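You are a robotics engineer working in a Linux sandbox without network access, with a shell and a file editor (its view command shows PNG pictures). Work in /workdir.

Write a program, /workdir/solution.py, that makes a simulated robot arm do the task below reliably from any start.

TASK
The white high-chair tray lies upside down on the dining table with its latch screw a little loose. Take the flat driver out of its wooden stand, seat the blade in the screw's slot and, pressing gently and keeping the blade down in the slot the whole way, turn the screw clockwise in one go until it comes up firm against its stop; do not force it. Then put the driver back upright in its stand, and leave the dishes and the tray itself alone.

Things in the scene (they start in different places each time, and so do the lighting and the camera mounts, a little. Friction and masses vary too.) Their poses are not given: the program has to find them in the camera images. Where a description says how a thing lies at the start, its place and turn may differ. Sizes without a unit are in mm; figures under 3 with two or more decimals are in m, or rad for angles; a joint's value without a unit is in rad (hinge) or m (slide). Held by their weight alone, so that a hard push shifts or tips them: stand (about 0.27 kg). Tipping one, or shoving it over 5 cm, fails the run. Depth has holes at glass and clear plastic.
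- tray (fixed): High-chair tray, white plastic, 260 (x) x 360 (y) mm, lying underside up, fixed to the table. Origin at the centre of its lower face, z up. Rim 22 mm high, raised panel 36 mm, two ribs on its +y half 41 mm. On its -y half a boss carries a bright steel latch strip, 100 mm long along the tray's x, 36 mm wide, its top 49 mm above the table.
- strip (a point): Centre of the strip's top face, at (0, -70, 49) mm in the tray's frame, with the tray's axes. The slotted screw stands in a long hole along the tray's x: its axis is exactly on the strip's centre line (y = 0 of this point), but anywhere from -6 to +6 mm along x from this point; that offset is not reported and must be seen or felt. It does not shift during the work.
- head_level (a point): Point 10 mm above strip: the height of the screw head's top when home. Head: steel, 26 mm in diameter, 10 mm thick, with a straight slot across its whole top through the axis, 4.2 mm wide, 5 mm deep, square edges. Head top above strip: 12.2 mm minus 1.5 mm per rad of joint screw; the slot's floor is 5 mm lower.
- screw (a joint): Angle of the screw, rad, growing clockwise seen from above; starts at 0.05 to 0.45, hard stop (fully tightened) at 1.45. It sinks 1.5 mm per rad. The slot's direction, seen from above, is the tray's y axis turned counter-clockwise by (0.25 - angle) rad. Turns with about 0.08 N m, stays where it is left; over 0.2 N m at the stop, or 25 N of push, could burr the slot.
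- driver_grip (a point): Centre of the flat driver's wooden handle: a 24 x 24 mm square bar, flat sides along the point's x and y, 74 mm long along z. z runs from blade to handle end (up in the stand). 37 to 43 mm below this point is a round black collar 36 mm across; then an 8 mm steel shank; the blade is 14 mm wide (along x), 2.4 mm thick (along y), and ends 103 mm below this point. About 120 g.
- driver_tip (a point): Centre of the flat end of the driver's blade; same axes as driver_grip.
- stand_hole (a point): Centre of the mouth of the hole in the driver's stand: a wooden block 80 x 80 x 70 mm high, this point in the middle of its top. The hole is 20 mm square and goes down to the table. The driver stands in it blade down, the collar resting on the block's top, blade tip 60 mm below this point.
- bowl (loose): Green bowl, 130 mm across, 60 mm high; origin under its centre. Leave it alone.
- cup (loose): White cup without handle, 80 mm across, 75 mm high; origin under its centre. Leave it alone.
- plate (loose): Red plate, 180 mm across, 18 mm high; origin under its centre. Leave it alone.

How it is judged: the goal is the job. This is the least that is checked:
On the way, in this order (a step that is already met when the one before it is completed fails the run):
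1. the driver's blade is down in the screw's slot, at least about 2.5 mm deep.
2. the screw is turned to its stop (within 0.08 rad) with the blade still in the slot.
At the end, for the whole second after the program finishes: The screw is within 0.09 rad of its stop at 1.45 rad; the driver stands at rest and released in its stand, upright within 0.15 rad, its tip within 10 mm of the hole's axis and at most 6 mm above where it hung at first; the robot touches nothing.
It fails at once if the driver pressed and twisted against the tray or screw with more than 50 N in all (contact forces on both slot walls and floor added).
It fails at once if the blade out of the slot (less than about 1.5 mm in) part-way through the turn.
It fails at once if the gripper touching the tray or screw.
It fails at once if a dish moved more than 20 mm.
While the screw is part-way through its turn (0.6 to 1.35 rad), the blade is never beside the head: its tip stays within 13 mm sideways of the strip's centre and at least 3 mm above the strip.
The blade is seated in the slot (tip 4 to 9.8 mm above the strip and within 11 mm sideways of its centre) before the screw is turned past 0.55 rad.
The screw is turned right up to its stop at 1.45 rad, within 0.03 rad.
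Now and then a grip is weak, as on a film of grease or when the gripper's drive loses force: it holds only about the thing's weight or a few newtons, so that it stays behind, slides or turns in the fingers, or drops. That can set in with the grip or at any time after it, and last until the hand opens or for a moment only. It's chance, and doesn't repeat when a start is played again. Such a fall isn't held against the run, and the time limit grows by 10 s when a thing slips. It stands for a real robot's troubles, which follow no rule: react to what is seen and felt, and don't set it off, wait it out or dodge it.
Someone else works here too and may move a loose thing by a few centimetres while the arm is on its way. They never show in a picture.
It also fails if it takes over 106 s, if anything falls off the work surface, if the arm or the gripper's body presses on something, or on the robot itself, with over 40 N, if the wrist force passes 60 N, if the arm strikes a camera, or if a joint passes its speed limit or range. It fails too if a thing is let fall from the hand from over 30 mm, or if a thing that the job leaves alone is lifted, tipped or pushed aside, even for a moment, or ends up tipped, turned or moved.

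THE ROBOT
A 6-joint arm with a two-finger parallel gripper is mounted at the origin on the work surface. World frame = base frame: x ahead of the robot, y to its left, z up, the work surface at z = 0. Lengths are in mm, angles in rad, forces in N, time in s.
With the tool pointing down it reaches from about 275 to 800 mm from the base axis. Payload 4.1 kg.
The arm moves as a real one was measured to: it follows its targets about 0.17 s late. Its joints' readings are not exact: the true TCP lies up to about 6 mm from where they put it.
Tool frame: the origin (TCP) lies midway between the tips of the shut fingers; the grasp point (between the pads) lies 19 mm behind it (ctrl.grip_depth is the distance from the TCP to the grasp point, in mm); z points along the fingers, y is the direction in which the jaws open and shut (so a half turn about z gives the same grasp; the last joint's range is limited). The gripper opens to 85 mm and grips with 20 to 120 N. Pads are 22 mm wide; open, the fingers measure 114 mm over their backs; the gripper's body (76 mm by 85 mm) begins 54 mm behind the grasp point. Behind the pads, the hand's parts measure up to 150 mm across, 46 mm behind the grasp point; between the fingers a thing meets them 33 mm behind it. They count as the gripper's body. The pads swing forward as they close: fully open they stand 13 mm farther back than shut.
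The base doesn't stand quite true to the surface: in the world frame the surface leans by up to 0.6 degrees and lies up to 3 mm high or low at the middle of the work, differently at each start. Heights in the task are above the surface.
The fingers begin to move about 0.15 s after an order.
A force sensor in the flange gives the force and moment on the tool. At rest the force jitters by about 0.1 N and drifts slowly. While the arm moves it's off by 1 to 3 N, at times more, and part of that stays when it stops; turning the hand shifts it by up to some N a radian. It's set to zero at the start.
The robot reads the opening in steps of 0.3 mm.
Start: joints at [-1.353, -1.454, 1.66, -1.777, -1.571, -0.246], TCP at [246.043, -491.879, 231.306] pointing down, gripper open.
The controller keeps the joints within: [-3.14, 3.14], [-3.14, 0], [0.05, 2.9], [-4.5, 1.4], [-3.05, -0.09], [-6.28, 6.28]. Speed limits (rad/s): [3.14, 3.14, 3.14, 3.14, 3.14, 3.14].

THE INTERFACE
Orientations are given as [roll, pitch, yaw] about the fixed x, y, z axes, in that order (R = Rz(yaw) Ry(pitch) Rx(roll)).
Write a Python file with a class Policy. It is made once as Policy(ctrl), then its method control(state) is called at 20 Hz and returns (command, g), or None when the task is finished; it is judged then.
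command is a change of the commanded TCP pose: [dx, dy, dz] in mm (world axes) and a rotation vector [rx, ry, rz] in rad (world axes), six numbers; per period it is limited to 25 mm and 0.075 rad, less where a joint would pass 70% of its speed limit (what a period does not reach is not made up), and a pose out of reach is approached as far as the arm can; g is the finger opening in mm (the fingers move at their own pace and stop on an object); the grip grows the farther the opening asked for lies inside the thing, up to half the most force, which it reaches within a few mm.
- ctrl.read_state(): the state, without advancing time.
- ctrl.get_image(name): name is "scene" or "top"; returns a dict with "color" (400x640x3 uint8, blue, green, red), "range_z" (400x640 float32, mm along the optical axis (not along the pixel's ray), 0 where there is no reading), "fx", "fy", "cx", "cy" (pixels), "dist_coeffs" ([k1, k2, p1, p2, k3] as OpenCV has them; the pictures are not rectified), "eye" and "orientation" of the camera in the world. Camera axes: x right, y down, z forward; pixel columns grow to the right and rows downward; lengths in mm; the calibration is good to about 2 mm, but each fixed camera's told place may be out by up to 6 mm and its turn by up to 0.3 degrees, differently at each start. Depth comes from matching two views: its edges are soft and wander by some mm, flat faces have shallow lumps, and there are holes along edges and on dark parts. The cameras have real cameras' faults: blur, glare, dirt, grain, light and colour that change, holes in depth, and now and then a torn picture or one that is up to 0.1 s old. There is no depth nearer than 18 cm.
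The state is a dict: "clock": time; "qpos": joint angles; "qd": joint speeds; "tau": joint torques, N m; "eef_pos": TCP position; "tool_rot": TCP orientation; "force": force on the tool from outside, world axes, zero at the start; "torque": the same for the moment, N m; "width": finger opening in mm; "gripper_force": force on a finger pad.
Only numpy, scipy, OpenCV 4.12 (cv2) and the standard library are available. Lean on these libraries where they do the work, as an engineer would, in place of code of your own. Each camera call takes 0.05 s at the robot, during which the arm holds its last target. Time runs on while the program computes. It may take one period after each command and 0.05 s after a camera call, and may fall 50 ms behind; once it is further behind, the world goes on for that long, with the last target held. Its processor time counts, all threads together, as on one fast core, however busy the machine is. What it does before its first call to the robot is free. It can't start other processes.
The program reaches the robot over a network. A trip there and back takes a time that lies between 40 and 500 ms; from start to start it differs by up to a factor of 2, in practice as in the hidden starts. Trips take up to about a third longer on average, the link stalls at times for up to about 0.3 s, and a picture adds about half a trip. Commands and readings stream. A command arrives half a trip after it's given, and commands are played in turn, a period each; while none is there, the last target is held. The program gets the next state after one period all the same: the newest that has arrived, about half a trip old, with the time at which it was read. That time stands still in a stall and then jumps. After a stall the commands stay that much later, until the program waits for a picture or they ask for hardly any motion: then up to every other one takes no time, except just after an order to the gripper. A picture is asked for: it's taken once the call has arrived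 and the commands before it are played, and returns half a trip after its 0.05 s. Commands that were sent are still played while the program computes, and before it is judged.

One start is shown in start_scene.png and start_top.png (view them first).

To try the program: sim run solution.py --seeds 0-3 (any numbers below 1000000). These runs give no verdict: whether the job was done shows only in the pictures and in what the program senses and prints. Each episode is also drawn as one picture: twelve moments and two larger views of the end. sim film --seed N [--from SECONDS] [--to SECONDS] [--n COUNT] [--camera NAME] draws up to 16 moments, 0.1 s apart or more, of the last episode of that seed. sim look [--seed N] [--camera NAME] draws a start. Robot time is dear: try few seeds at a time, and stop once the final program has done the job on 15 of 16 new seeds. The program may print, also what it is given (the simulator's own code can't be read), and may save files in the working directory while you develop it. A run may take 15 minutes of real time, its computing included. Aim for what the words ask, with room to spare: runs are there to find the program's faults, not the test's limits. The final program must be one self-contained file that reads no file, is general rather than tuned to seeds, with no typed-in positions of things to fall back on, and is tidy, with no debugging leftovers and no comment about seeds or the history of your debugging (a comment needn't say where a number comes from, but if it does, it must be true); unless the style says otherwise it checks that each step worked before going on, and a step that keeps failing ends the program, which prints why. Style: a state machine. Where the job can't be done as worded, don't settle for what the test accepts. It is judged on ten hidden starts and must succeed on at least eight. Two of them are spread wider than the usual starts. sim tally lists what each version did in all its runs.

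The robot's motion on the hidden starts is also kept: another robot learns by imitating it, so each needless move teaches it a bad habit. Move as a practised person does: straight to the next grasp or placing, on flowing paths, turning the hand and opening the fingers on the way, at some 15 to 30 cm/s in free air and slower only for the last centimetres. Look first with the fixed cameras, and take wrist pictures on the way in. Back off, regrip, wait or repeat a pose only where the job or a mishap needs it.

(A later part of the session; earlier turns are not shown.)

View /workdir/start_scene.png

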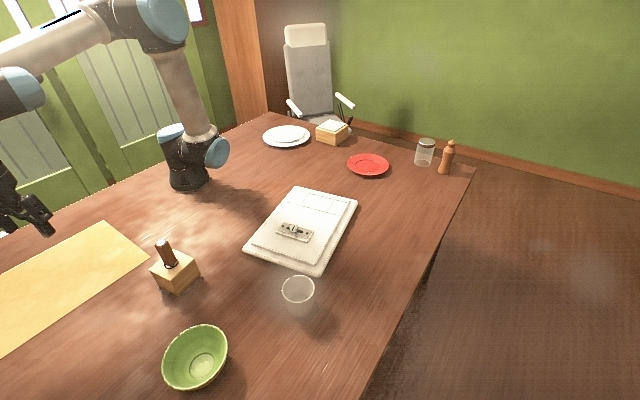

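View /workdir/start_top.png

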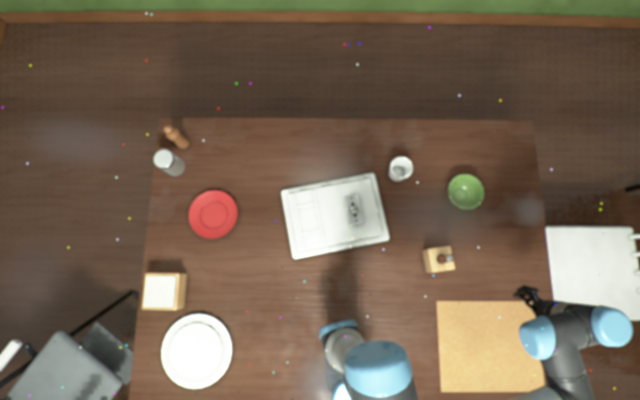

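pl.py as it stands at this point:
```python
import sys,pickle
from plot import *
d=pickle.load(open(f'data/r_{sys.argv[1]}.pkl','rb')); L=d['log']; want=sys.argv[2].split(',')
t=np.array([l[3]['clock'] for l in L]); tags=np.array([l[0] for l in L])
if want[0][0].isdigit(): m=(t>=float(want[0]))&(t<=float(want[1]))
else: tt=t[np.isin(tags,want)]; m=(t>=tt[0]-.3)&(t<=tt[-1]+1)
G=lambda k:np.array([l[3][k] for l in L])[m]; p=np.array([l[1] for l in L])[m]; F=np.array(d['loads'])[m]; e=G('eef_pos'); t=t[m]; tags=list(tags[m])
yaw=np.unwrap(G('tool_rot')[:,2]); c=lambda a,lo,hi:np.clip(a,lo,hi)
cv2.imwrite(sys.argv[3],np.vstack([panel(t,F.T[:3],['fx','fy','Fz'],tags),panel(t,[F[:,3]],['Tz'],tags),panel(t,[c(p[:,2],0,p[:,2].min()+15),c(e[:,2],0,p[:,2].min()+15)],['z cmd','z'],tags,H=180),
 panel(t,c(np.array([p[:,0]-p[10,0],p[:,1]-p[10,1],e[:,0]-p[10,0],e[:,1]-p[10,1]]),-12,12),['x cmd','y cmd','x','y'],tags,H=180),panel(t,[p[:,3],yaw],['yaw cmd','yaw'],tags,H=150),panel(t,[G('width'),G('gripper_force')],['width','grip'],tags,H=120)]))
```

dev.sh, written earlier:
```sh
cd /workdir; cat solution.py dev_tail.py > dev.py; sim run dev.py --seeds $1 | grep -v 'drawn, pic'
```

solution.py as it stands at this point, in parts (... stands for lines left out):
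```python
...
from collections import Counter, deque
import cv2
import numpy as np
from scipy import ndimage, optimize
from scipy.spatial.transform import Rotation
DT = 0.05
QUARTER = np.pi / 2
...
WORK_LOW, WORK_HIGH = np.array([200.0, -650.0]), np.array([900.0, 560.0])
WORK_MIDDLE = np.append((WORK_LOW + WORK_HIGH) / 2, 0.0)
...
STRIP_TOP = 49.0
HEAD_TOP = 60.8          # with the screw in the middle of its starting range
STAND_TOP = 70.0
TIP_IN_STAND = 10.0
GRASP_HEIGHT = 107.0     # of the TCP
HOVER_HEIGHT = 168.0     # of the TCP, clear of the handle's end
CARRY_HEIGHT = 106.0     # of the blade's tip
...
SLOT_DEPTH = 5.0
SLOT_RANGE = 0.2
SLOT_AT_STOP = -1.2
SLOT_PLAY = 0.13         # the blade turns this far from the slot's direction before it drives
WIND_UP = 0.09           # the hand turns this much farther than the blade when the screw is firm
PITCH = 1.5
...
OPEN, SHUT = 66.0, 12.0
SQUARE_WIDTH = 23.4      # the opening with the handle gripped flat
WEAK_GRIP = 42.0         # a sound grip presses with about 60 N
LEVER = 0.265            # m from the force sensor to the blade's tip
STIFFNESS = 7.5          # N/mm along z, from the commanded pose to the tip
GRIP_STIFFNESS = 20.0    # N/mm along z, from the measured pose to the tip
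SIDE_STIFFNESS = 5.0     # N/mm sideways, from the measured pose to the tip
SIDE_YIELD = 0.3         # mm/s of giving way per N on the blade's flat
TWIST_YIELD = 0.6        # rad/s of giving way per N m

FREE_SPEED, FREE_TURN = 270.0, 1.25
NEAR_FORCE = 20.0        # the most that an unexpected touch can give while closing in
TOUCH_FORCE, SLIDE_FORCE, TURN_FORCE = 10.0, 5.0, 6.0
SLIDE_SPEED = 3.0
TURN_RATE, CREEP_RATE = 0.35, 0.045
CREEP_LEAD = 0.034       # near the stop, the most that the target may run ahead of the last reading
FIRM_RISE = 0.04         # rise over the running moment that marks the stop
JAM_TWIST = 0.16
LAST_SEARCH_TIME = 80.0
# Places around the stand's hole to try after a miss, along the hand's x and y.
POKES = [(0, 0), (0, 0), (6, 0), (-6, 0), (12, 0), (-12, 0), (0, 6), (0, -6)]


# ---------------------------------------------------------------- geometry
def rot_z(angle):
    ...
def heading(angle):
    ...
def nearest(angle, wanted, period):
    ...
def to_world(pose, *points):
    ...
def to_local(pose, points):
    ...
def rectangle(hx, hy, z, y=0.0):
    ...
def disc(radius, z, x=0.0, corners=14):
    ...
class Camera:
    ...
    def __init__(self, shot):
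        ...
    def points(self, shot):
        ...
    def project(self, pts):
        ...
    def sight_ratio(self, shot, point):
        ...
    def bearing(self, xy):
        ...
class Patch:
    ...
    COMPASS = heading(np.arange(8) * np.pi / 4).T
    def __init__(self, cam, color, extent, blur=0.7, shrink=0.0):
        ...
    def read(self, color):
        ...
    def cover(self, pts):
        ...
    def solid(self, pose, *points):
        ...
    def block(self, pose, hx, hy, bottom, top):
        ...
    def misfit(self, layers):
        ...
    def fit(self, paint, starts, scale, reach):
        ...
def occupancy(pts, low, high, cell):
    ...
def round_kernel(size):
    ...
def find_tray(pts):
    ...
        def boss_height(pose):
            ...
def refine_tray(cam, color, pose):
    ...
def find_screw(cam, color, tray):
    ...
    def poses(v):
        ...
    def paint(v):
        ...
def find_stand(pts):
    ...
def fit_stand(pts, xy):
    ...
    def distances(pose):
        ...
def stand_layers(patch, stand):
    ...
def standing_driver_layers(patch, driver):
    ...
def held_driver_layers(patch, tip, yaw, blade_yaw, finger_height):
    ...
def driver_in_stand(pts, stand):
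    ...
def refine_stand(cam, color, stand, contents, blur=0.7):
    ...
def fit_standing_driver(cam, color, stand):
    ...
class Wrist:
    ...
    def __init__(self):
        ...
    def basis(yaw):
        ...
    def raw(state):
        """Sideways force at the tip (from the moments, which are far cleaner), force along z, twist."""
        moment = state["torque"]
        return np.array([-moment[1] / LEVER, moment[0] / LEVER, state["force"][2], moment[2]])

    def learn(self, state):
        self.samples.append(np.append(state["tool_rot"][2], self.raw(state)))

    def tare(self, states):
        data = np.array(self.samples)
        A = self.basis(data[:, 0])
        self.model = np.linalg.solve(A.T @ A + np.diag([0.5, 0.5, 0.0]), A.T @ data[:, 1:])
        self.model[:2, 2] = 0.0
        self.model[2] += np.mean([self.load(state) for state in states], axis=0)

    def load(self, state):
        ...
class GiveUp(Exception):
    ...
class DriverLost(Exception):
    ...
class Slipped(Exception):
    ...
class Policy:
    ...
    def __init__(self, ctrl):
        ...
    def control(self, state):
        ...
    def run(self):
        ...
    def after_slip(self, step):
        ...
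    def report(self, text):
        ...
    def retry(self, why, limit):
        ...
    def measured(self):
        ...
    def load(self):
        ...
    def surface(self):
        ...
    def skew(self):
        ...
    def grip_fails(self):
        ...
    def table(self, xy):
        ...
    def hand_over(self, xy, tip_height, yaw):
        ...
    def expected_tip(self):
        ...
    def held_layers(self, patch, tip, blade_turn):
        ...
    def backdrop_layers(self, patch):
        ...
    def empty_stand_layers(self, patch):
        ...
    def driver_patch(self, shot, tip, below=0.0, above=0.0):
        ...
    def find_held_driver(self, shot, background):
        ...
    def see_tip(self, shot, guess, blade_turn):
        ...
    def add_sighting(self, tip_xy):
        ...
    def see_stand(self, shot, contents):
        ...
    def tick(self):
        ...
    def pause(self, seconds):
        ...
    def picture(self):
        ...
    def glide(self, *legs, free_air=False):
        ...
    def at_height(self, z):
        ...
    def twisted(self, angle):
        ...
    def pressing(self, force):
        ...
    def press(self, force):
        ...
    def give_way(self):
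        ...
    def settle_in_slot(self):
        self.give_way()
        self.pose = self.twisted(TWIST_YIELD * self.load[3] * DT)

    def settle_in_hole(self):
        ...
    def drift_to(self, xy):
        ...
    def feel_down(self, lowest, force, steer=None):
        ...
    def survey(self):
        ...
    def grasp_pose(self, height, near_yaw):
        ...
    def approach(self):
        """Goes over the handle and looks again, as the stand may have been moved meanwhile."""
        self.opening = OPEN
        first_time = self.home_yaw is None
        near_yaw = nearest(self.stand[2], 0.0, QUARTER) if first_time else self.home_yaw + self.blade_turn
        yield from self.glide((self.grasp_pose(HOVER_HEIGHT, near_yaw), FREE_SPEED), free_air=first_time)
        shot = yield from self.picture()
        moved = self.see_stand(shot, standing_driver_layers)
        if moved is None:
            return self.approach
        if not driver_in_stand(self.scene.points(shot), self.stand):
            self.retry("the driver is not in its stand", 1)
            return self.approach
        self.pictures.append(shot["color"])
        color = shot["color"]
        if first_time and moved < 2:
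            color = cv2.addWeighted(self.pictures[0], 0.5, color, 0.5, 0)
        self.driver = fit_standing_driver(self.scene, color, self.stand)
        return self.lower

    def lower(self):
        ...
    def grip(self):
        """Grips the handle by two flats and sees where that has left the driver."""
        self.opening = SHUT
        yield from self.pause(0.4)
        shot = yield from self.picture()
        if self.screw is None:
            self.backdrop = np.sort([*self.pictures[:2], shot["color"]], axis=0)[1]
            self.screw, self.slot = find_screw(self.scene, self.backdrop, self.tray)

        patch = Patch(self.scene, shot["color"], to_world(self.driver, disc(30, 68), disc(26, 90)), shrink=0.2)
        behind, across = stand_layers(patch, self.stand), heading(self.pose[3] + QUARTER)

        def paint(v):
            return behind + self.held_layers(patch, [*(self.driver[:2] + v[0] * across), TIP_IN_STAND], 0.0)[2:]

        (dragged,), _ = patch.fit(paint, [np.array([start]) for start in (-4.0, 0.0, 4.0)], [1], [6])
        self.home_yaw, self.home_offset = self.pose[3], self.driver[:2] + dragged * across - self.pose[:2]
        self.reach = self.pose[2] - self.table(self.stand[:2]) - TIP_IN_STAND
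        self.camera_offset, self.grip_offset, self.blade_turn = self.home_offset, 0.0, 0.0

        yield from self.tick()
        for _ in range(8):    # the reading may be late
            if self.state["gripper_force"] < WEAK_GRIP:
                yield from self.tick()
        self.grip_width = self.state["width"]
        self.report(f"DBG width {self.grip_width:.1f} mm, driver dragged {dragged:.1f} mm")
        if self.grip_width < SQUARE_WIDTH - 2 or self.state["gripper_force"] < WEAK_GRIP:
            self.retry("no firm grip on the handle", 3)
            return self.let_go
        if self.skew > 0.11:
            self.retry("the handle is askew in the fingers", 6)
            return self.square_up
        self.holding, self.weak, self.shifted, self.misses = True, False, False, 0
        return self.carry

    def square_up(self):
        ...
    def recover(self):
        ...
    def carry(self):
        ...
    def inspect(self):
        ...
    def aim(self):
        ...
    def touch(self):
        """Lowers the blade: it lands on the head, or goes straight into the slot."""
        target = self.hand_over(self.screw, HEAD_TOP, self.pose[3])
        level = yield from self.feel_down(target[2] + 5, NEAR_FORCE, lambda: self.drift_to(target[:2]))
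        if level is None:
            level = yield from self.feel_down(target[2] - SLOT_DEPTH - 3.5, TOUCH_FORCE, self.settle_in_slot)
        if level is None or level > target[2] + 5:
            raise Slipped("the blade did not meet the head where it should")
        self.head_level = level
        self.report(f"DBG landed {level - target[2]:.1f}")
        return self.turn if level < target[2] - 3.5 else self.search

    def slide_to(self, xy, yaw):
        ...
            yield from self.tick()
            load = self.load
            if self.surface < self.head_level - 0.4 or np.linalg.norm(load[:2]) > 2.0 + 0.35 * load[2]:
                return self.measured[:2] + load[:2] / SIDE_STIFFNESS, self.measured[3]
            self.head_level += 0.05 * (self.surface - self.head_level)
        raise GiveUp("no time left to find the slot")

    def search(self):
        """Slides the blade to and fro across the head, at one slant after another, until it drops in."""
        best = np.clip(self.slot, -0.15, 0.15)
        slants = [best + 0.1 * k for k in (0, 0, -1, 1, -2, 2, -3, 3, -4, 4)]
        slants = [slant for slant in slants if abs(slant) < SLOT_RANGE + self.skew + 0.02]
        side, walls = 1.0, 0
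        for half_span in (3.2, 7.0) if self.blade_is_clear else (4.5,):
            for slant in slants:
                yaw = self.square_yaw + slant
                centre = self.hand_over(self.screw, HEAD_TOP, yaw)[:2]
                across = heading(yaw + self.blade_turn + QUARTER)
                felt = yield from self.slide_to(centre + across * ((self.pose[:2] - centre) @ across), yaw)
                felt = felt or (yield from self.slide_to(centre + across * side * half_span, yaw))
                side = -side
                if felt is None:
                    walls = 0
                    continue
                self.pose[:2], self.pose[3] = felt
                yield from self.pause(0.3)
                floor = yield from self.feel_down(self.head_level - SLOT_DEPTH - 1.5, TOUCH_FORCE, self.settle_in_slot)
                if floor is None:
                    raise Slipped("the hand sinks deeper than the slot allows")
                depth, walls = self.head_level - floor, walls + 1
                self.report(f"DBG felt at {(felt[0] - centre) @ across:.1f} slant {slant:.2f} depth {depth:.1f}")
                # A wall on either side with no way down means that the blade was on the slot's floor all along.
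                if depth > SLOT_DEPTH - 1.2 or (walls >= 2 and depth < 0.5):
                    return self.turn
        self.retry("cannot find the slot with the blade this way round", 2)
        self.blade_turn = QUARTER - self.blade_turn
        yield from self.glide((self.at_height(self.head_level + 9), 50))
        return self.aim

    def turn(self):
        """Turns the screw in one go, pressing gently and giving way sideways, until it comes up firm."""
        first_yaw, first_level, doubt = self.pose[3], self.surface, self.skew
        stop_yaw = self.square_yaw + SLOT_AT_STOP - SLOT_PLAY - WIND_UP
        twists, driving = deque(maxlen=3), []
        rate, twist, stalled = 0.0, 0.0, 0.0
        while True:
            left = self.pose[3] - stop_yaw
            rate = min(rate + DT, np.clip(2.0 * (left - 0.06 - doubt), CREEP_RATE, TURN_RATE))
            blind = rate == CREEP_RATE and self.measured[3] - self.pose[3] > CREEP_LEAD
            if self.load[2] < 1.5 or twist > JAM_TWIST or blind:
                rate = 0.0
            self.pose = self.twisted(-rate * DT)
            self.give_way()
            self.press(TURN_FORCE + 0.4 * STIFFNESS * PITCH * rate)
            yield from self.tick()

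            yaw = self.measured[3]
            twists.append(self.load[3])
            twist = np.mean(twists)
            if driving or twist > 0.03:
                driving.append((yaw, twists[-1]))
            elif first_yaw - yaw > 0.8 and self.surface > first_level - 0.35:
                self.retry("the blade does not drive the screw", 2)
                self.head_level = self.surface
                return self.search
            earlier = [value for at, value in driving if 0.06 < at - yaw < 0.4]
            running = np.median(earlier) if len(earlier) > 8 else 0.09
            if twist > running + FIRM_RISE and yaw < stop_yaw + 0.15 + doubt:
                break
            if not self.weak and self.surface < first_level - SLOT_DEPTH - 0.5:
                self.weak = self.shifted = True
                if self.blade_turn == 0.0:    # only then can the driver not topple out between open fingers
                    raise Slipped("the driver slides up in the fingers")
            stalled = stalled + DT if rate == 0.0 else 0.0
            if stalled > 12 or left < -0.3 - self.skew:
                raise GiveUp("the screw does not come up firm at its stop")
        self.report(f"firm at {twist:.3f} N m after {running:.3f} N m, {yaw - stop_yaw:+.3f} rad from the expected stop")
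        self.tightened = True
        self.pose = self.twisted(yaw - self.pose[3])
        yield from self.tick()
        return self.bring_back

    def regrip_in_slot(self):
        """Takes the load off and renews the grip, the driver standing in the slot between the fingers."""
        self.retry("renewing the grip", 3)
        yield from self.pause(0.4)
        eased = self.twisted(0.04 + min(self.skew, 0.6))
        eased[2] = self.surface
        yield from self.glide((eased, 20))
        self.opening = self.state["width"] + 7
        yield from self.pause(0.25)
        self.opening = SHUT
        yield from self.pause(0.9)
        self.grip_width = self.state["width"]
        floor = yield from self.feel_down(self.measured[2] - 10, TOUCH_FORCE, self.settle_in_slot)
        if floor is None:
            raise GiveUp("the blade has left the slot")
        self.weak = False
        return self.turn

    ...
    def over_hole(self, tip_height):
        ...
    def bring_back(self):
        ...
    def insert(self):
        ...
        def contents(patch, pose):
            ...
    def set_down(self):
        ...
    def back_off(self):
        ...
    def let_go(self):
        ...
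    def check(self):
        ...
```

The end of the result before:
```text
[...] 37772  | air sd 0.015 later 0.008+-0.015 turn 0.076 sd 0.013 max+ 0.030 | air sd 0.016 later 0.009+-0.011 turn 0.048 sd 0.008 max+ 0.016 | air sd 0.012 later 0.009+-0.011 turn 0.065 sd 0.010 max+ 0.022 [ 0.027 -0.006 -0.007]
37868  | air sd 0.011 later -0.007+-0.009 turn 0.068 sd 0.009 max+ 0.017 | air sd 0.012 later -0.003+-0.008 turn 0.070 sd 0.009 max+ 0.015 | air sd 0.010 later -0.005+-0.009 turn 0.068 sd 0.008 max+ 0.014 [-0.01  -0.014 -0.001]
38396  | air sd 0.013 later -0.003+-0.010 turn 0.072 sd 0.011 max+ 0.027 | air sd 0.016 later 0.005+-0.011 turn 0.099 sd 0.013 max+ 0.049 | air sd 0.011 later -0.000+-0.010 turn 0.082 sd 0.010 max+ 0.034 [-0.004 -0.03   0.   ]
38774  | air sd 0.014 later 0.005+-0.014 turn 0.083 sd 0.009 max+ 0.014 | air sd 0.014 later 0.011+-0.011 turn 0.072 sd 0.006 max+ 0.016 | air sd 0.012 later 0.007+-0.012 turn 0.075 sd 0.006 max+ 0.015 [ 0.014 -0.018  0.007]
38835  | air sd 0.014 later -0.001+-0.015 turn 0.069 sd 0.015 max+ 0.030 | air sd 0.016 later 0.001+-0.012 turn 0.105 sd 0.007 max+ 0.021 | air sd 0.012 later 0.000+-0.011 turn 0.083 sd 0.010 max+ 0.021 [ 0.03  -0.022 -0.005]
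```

```bash
cd /workdir; cat > t14.py <<'E'
from solution import *
import pickle,glob
np.set_printoptions(precision=1,suppress=True,linewidth=200)
E=[]
for f in sorted(glob.glob('data/r_*.pkl')):
    d=pickle.load(open(f,'rb')); P=[p for p in d['pics'] if p[1]=='scene']; cam=Camera(P[0][2]); I=d['info']
    g=[p for p in P if p[0] in('grip','grasp')][0]; H=g[3]; col=P[0][2]['color']; pts=cam.points(P[0][2])
    st=refine_stand(cam,col,fit_stand(pts,find_stand(pts)),standing_driver_layers); dr=fit_standing_driver(cam,col,st)
    pa=Patch(cam,g[2]['color'],to_world(st,disc(32,68),disc(28,90)),shrink=.2); bh=stand_layers(pa,st); R=rot_z(H[3])[:2,:2]
    v=pa.fit(lambda v:bh+held_driver_layers(pa,[*(st[:2]+R@v),10],H[3],H[3],H[2]+1)[2:],[np.array([0,s]) for s in(-4.,0,4)],[1,1],[6,6])[0]
    E.append([*((dr-st)[:2]@R),*v]); print(f[7:12],np.array(E[-1]))
print(np.mean(E,0),np.std(E,0))
E
OMP_NUM_THREADS=1 python3 t14.py
```

```text
33350 [ 0.4 -0.2  0.5  2. ]
34455 [-0.9  0.9  0.4  1.2]
34763 [-0.6  0.6  1.6  4.6]
35080 [0.2 0.2 0.2 1.7]
35167 [-0.   0.2  0.2 -0.2]
35261 [ 0.3 -0.   0.7  0.2]
35270 [ 0.6 -0.3  1.8  4.9]
35275 [-0.4  0.8  1.4 -0.4]
35392 [-0.1  0.2  3.1  0.5]
35456 [-1.1  0.6 -0.8  1.5]
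35524 [ -0.9   0.9   2.2 -10. ]
36015 [-0.7  0.9  0.6  4.5]
36116 [-0.4  1.1  0.5  4.7]
36788 [-0.9 -0.7 -0.6  1.2]
36898 [0.1 0.2 0.4 2.2]
37772 [-0.7 -0.2  1.6  2.2]
37868 [-0.8 -0.5 -0.4  1.8]
38396 [-0.3  0.1  1.   0.1]
38774 [0.3 0.3 2.5 2.7]
38835 [ 0.4 -0.8  2.8 -0.2]
[-0.3  0.2  1.   1.3] [0.5 0.5 1.1 3.1]
```

```bash
cd /workdir; python3 - <<'E'
import re
s=open('/workdir/solution.py').read()
def rep(a,b):
    global s
    assert s.count(a)==1,a
    s=s.replace(a,b)
def between(a,b,new):
    global s
    i=s.index(a); j=s.index(b,i) if b else len(s); s=s[:i]+new+s[j:]
rep("FIRM_RISE = 0.04         # rise over the running moment that marks the stop\n","STOP_RISE = 0.035        # rise over the running moment at which the hand stops turning\nFIRM_RISE = 0.05         # rise that must remain once the hand has caught up\n")
rep("np.diag([0.5, 0.5, 0.0])","np.diag([0.1, 0.1, 0.0])")
rep('''        self.model[2] += np.mean([self.load(state) for state in states], axis=0)
''','''        self.model[2, :3] += np.mean([self.load(state)[:3] for state in states], axis=0)
''')
rep('''    def tare(self, states):
''','''    def tare(self, states):
        """Fits the offset, and zeroes the forces on the given readings."""
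''')
rep('''        self.pose = self.twisted(TWIST_YIELD * self.load[3] * DT)
''','''        twist = self.load[3]
        self.pose = self.twisted(TWIST_YIELD * (twist - np.clip(twist, -0.02, 0.02)) * DT)
''')
rep('''        moved = self.see_stand(shot, standing_driver_layers)
        if moved is None:
            return self.approach
''','''        before = self.stand
        moved = self.see_stand(shot, standing_driver_layers)
        if moved is None:
            return self.approach
        if moved > 12:    # from here the fingers may hide the handle
            self.retry("going over the stand's new place", 4)
            self.driver[:2] += (self.stand - before)[:2]
            self.pictures = []
            return self.approach
''')
rep('''        self.pictures.append(shot["color"])
        color = shot["color"]
        if first_time and moved < 2:
            color = cv2.addWeighted(self.pictures[0], 0.5, color, 0.5, 0)
''','''        color = shot["color"]
        if first_time and moved < 2 and self.pictures:
            color = cv2.addWeighted(self.pictures[0], 0.5, color, 0.5, 0)
        self.pictures.append(shot["color"])
''')
rep('''np.sort([*self.pictures[:2], shot["color"]], axis=0)[1]''','''np.median([*self.pictures, shot["color"]], axis=0).astype(np.uint8)''')
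between("        best = np.clip(self.slot, -0.15, 0.15)\n        slants","        self.retry(\"cannot find the slot with",'''        side, walls = 1.0, 0
        for slant, half_span in self.sweeps():
            yaw = self.square_yaw + slant
            centre = self.hand_over(self.screw, HEAD_TOP, yaw)[:2]
            across = heading(yaw + self.blade_turn + QUARTER)
            felt = yield from self.slide_to(centre + across * ((self.pose[:2] - centre) @ across), yaw)
            felt = felt or (yield from self.slide_to(centre + across * side * half_span, yaw))
            side = -side
            if felt is None:
                walls = 0
                continue
            self.pose[:2], self.pose[3] = felt
            yield from self.pause(0.3)
            floor = yield from self.feel_down(self.head_level - SLOT_DEPTH - 1.5, TOUCH_FORCE, self.settle_in_slot)
            if floor is None:
                raise Slipped("the hand sinks deeper than the slot allows")
            depth, walls = self.head_level - floor, walls + 1
            self.report(f"the blade sinks {depth:.1f} mm, {(felt[0] - centre) @ across:+.1f} mm from where it was aimed")
            # A wall on either side with no way down means that the blade was on the slot's floor all along.
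            if depth > SLOT_DEPTH - 1.2 or (walls >= 2 and depth < 0.5):
                return self.turn
''')
rep('''    def search(self):''','''    def sweeps(self):
        """The slants and half spans to try, the likeliest first."""
        best = np.clip(self.slot, -0.15, 0.15)
        slants = [best + 0.1 * k for k in (0, -1, 1, -2, 2, -3, 3, -4, 4)]
        slants = [slant for slant in slants if abs(slant) < SLOT_RANGE + self.skew + 0.02]
        half_spans = (5.5, 8.5) if self.blade_is_clear else (5.5,)
        return [(best, 2.8), (best, 5.5)] + [(slant, half_span) for half_span in half_spans for slant in slants]

    def search(self):''')
between("    def turn(self):","    def regrip_in_slot",'''    def held_twist(self):
        """Waits for the hand to catch up with its target, and returns the moment that it then holds."""
        for _ in range(round(1.0 / DT)):
            if self.measured[3] - self.pose[3] < 0.008:
                break
            yield from self.tick()
        twists = []
        for _ in range(4):
            yield from self.tick()
            twists.append(self.load[3])
        return np.mean(twists)

    def turn(self):
        """Turns the screw in one go, pressing gently and giving way sideways, until it comes up firm."""
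        first_yaw, first_level, doubt = self.pose[3], self.surface, self.skew
        stop_yaw = self.square_yaw + SLOT_AT_STOP - SLOT_PLAY - WIND_UP
        next_test = stop_yaw + 0.15 + doubt
        twists, driving = deque(maxlen=3), []
        rate, twist, stalled = 0.0, 0.0, 0.0
        while True:
            left = self.pose[3] - stop_yaw
            rate = min(rate + DT, np.clip(2.0 * (left - 0.06 - doubt), CREEP_RATE, TURN_RATE))
            blind = rate == CREEP_RATE and self.measured[3] - self.pose[3] > CREEP_LEAD
            if self.load[2] < 1.5 or twist > JAM_TWIST or blind:
                rate = 0.0
            self.pose = self.twisted(-rate * DT)
            self.give_way()
            self.press(TURN_FORCE + 0.4 * STIFFNESS * PITCH * rate)
            yield from self.tick()

            yaw = self.measured[3]
            twists.append(self.load[3])
            twist = np.mean(twists)
            if driving or twist > 0.03:
                driving.append((yaw, twists[-1]))
            elif first_yaw - yaw > 0.8 and self.surface > first_level - 0.35:
                self.retry("the blade does not drive the screw", 2)
                self.head_level = self.surface
                return self.search

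            earlier = [value for at, value in driving if 0.06 < at - yaw < 0.4]
            running = min(np.median(earlier), 0.1) if len(earlier) > 8 else 0.09
            may_test = self.pose[3] < next_test or (twist > JAM_TWIST and left < 0.15 + doubt)
            if may_test and twist > running + STOP_RISE:
                held = yield from self.held_twist()
                if held > running + FIRM_RISE:
                    break
                next_test = self.pose[3] - 0.012

            if not self.weak and self.surface < first_level - SLOT_DEPTH - 0.5:
                self.weak = self.shifted = True
                if self.blade_turn == 0.0:    # only then can the driver not topple out between open fingers
                    raise Slipped("the driver slides up in the fingers")
            stalled = stalled + DT if rate == 0.0 else 0.0
            if stalled > 12 or left < -0.3 - self.skew:
                raise GiveUp("the screw does not come up firm at its stop")
        self.report(f"firm at {held:.3f} N m after running at {running:.3f} N m, {-left:+.3f} rad past the expected stop")
        self.tightened = True
        return self.bring_back

''')
s=re.sub(r' *self\.report\(f"DBG.*\n','',s)
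rep('''        self.head_level = level
''','''        self.head_level = level
        self.report(f"the blade lands {level - target[2]:+.1f} mm from the expected top of the head")
''')
open('/workdir/solution.py','w').write(s)
E
awk 'length>120{print FILENAME": "FNR": "length}' solution.py; bash dev.sh 20-27
```

```text
solution.py: 898: 121
solution.py: 963: 122
seed 20: ran (34.47 s, 0.78 s of it while the program computed)
  peaks (forces smoothed over 0.04 s; joint_speed as a share of its limit): {'wrist_N': 15.02, 'joint_speed': 0.39}
  printed:
     13.8 s  touch: the blade lands -2.6 mm from the expected top of the head
     15.0 s  search: the blade sinks -0.0 mm, -0.7 mm from where it was aimed
     16.4 s  search: the blade sinks 0.0 mm, -1.5 mm from where it was aimed
     23.8 s  turn: firm at 0.139 N m after running at 0.076 N m, +0.006 rad past the expected stop
     32.7 s  check: done
    log r_36741
seed 21: ran (34.54 s, 0.82 s of it while the program computed)
  peaks (forces smoothed over 0.04 s; joint_speed as a share of its limit): {'wrist_N': 14.45, 'joint_speed': 0.38}
  printed:
     12.4 s  touch: the blade lands -1.3 mm from the expected top of the head
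     17.2 s  search: the blade sinks 4.7 mm, -0.3 mm from where it was aimed
     24.2 s  turn: firm at 0.152 N m after running at 0.075 N m, +0.014 rad past the expected stop
     32.8 s  check: done
    log r_38523
seed 22: ran (31.49 s, 0.8 s of it while the program computed)
  peaks (forces smoothed over 0.04 s; joint_speed as a share of its limit): {'wrist_N': 10.97, 'joint_speed': 0.39}
  printed:
     14.6 s  touch: the blade lands -5.1 mm from the expected top of the head
     20.9 s  turn: firm at 0.125 N m after running at 0.061 N m, -0.010 rad past the expected stop
     29.8 s  check: done
    log r_35186
seed 23: ran (33.47 s, 0.84 s of it while the program computed)
  peaks (forces smoothed over 0.04 s; joint_speed as a share of its limit): {'wrist_N': 10.94, 'joint_speed': 0.37}
  printed:
     15.3 s  touch: the blade lands -5.4 mm from the expected top of the head
     22.8 s  turn: firm at 0.149 N m after running at 0.065 N m, +0.003 rad past the expected stop
     31.6 s  check: done
    log r_36078
seed 24: ran (33.4 s, 0.86 s of it while the program computed)
  peaks (forces smoothed over 0.04 s; joint_speed as a share of its limit): {'wrist_N': 11.06, 'joint_speed': 0.39}
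  printed:
     14.9 s  touch: the blade lands -5.8 mm from the expected top of the head
     22.3 s  turn: firm at 0.125 N m after running at 0.070 N m, +0.018 rad past the expected stop
     31.6 s  check: done
    log r_35675
seed 25: ran (90.19 s, 1.37 s of it while the program computed)
  peaks (forces smoothed over 0.04 s; joint_speed as a share of its limit): {'wrist_N': 22.95, 'joint_speed': 0.37}
  printed:
     13.7 s  touch: the blade lands -1.0 mm from the expected top of the head
     35.7 s  search: the hand sinks deeper than the slot allows
     54.1 s  let_go: taking the driver anew
     63.5 s  touch: the blade lands +2.8 mm from the expected top of the head
     71.4 s  search: the blade sinks 0.4 mm, +3.6 mm from where it was aimed
     73.6 s  search: the blade sinks 4.9 mm, +3.4 mm from where it was aimed
     80.3 s  turn: firm at 0.179 N m after running at 0.096 N m, -0.000 rad past the expected stop
     88.3 s  check: done
    log r_35952
seed 26: ran (35.55 s, 0.83 s of it while the program computed)
  peaks (forces smoothed over 0.04 s; joint_speed as a share of its limit): {'wrist_N': 10.46, 'joint_speed': 0.4}
  printed:
     14.0 s  touch: the blade lands -1.2 mm from the expected top of the head
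     17.0 s  search: the blade sinks 4.8 mm, +1.4 mm from where it was aimed
     24.2 s  turn: firm at 0.152 N m after running at 0.091 N m, -0.000 rad past the expected stop
     33.8 s  check: done
    log r_38101
seed 27: ran (38.39 s, 0.84 s of it while the program computed)
  peaks (forces smoothed over 0.04 s; joint_speed as a share of its limit): {'wrist_N': 18.38, 'joint_speed': 0.38}
  printed:
      6.2 s  grip: the handle is askew in the fingers
     15.0 s  touch: the blade lands +1.4 mm from the expected top of the head
     20.3 s  search: the blade sinks 4.9 mm, -3.0 mm from where it was aimed
     27.9 s  turn: firm at 0.149 N m after running at 0.080 N m, +0.046 rad past the expected stop
     36.6 s  check: done
    log r_34541
8 run
```

```bash
cd /workdir; python3 pl.py 35952 10,37 b.png; cat > t15.py <<'E'
from solution import *
import pickle,sys
np.set_printoptions(precision=2,suppress=True,linewidth=200)
rows=[]
for n in sys.argv[1:]:
    d=pickle.load(open(f'data/r_{n}.pkl','rb')); P=[p for p in d['pics'] if p[1]=='scene']; cam=Camera(P[0][2]); I=d['info']; r=[]
    print(n,[p[0] for p in P],{k:I[k] for k in('tray','screw','slot','home_offset','grip_offset','blade_turn','sightings')})
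    for p in [p for p in P if p[0] in('inspect','aim')][:4]+[None]:
        if p is None: im=I['backdrop']; c=np.array([*I['screw'],HEAD_TOP]); R=22
        else: im=p[2]['color']; c=p[3][:3]-[0,0,70]; R=28
        a,b=cam.project(c).astype(int); x=cv2.resize(im[b-R:b+R,a-R:a+R],(384,384),interpolation=cv2.INTER_CUBIC)
        if p is None:
            u=(cam.project(to_world([*I['screw'],I['tray'][2]+I['slot']],disc(13,HEAD_TOP),[0,13,HEAD_TOP],[0,-13,HEAD_TOP]))-[a,b]+R+.5)*192/R
            for q in u: cv2.circle(x,tuple(q.astype(int)),2,(0,0,255),-1)
        r.append(x)
    rows.append(np.hstack(r+[r[0]*0]*(5-len(r))))
cv2.imwrite('a.png',np.vstack(rows))
E
python3 t15.py 35952 34541 35524
```

View /workdir/a.png

View /workdir/b.png

```text
35952 ['survey', 'approach', 'grip', 'inspect', 'aim', 'insert', 'approach', 'grip', 'inspect', 'aim', 'insert', 'check'] {'tray': array([455.76,  93.3 ,  -0.08]), 'screw': array([453.53,  18.46]), 'slot': np.float64(-0.05422607763658789), 'home_offset': array([ 1.06, -2.55]), 'grip_offset': np.float64(5.673922213743383), 'blade_turn': 0.0, 'sightings': [(np.float64(0.8424099035476244), array([ 2.58, -4.44])), (np.float64(1.4400611735160418), array([-0.16, -1.35]))]}
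34541 ['survey', 'approach', 'grip', 'grip', 'inspect', 'aim', 'insert', 'check'] {'tray': array([706.1 ,  26.78,  -0.11]), 'screw': array([703.19, -41.91]), 'slot': np.float64(-0.0716721282725132), 'home_offset': array([2.45, 1.04]), 'grip_offset': np.float64(-5.6634026660026), 'blade_turn': 0.0, 'sightings': [(np.float64(0.6325254061814027), array([ 2.41, -1.98])), (np.float64(1.3934963423850073), array([ 5.73, -5.25]))]}
35524 ['survey', 'approach', 'grip', 'grip', 'inspect', 'aim', 'insert', 'check'] {'tray': array([517.75, 232.55,  -0.09]), 'screw': array([521.79, 157.12]), 'slot': np.float64(0.14945929782157635), 'home_offset': array([4.55, 2.02]), 'grip_offset': np.float64(0.15160786065630116), 'blade_turn': 0.0, 'sightings': [(np.float64(0.6602364434024091), array([-2.19,  5.49])), (np.float64(1.628048585586888), array([-1.82,  6.66]))]}
```

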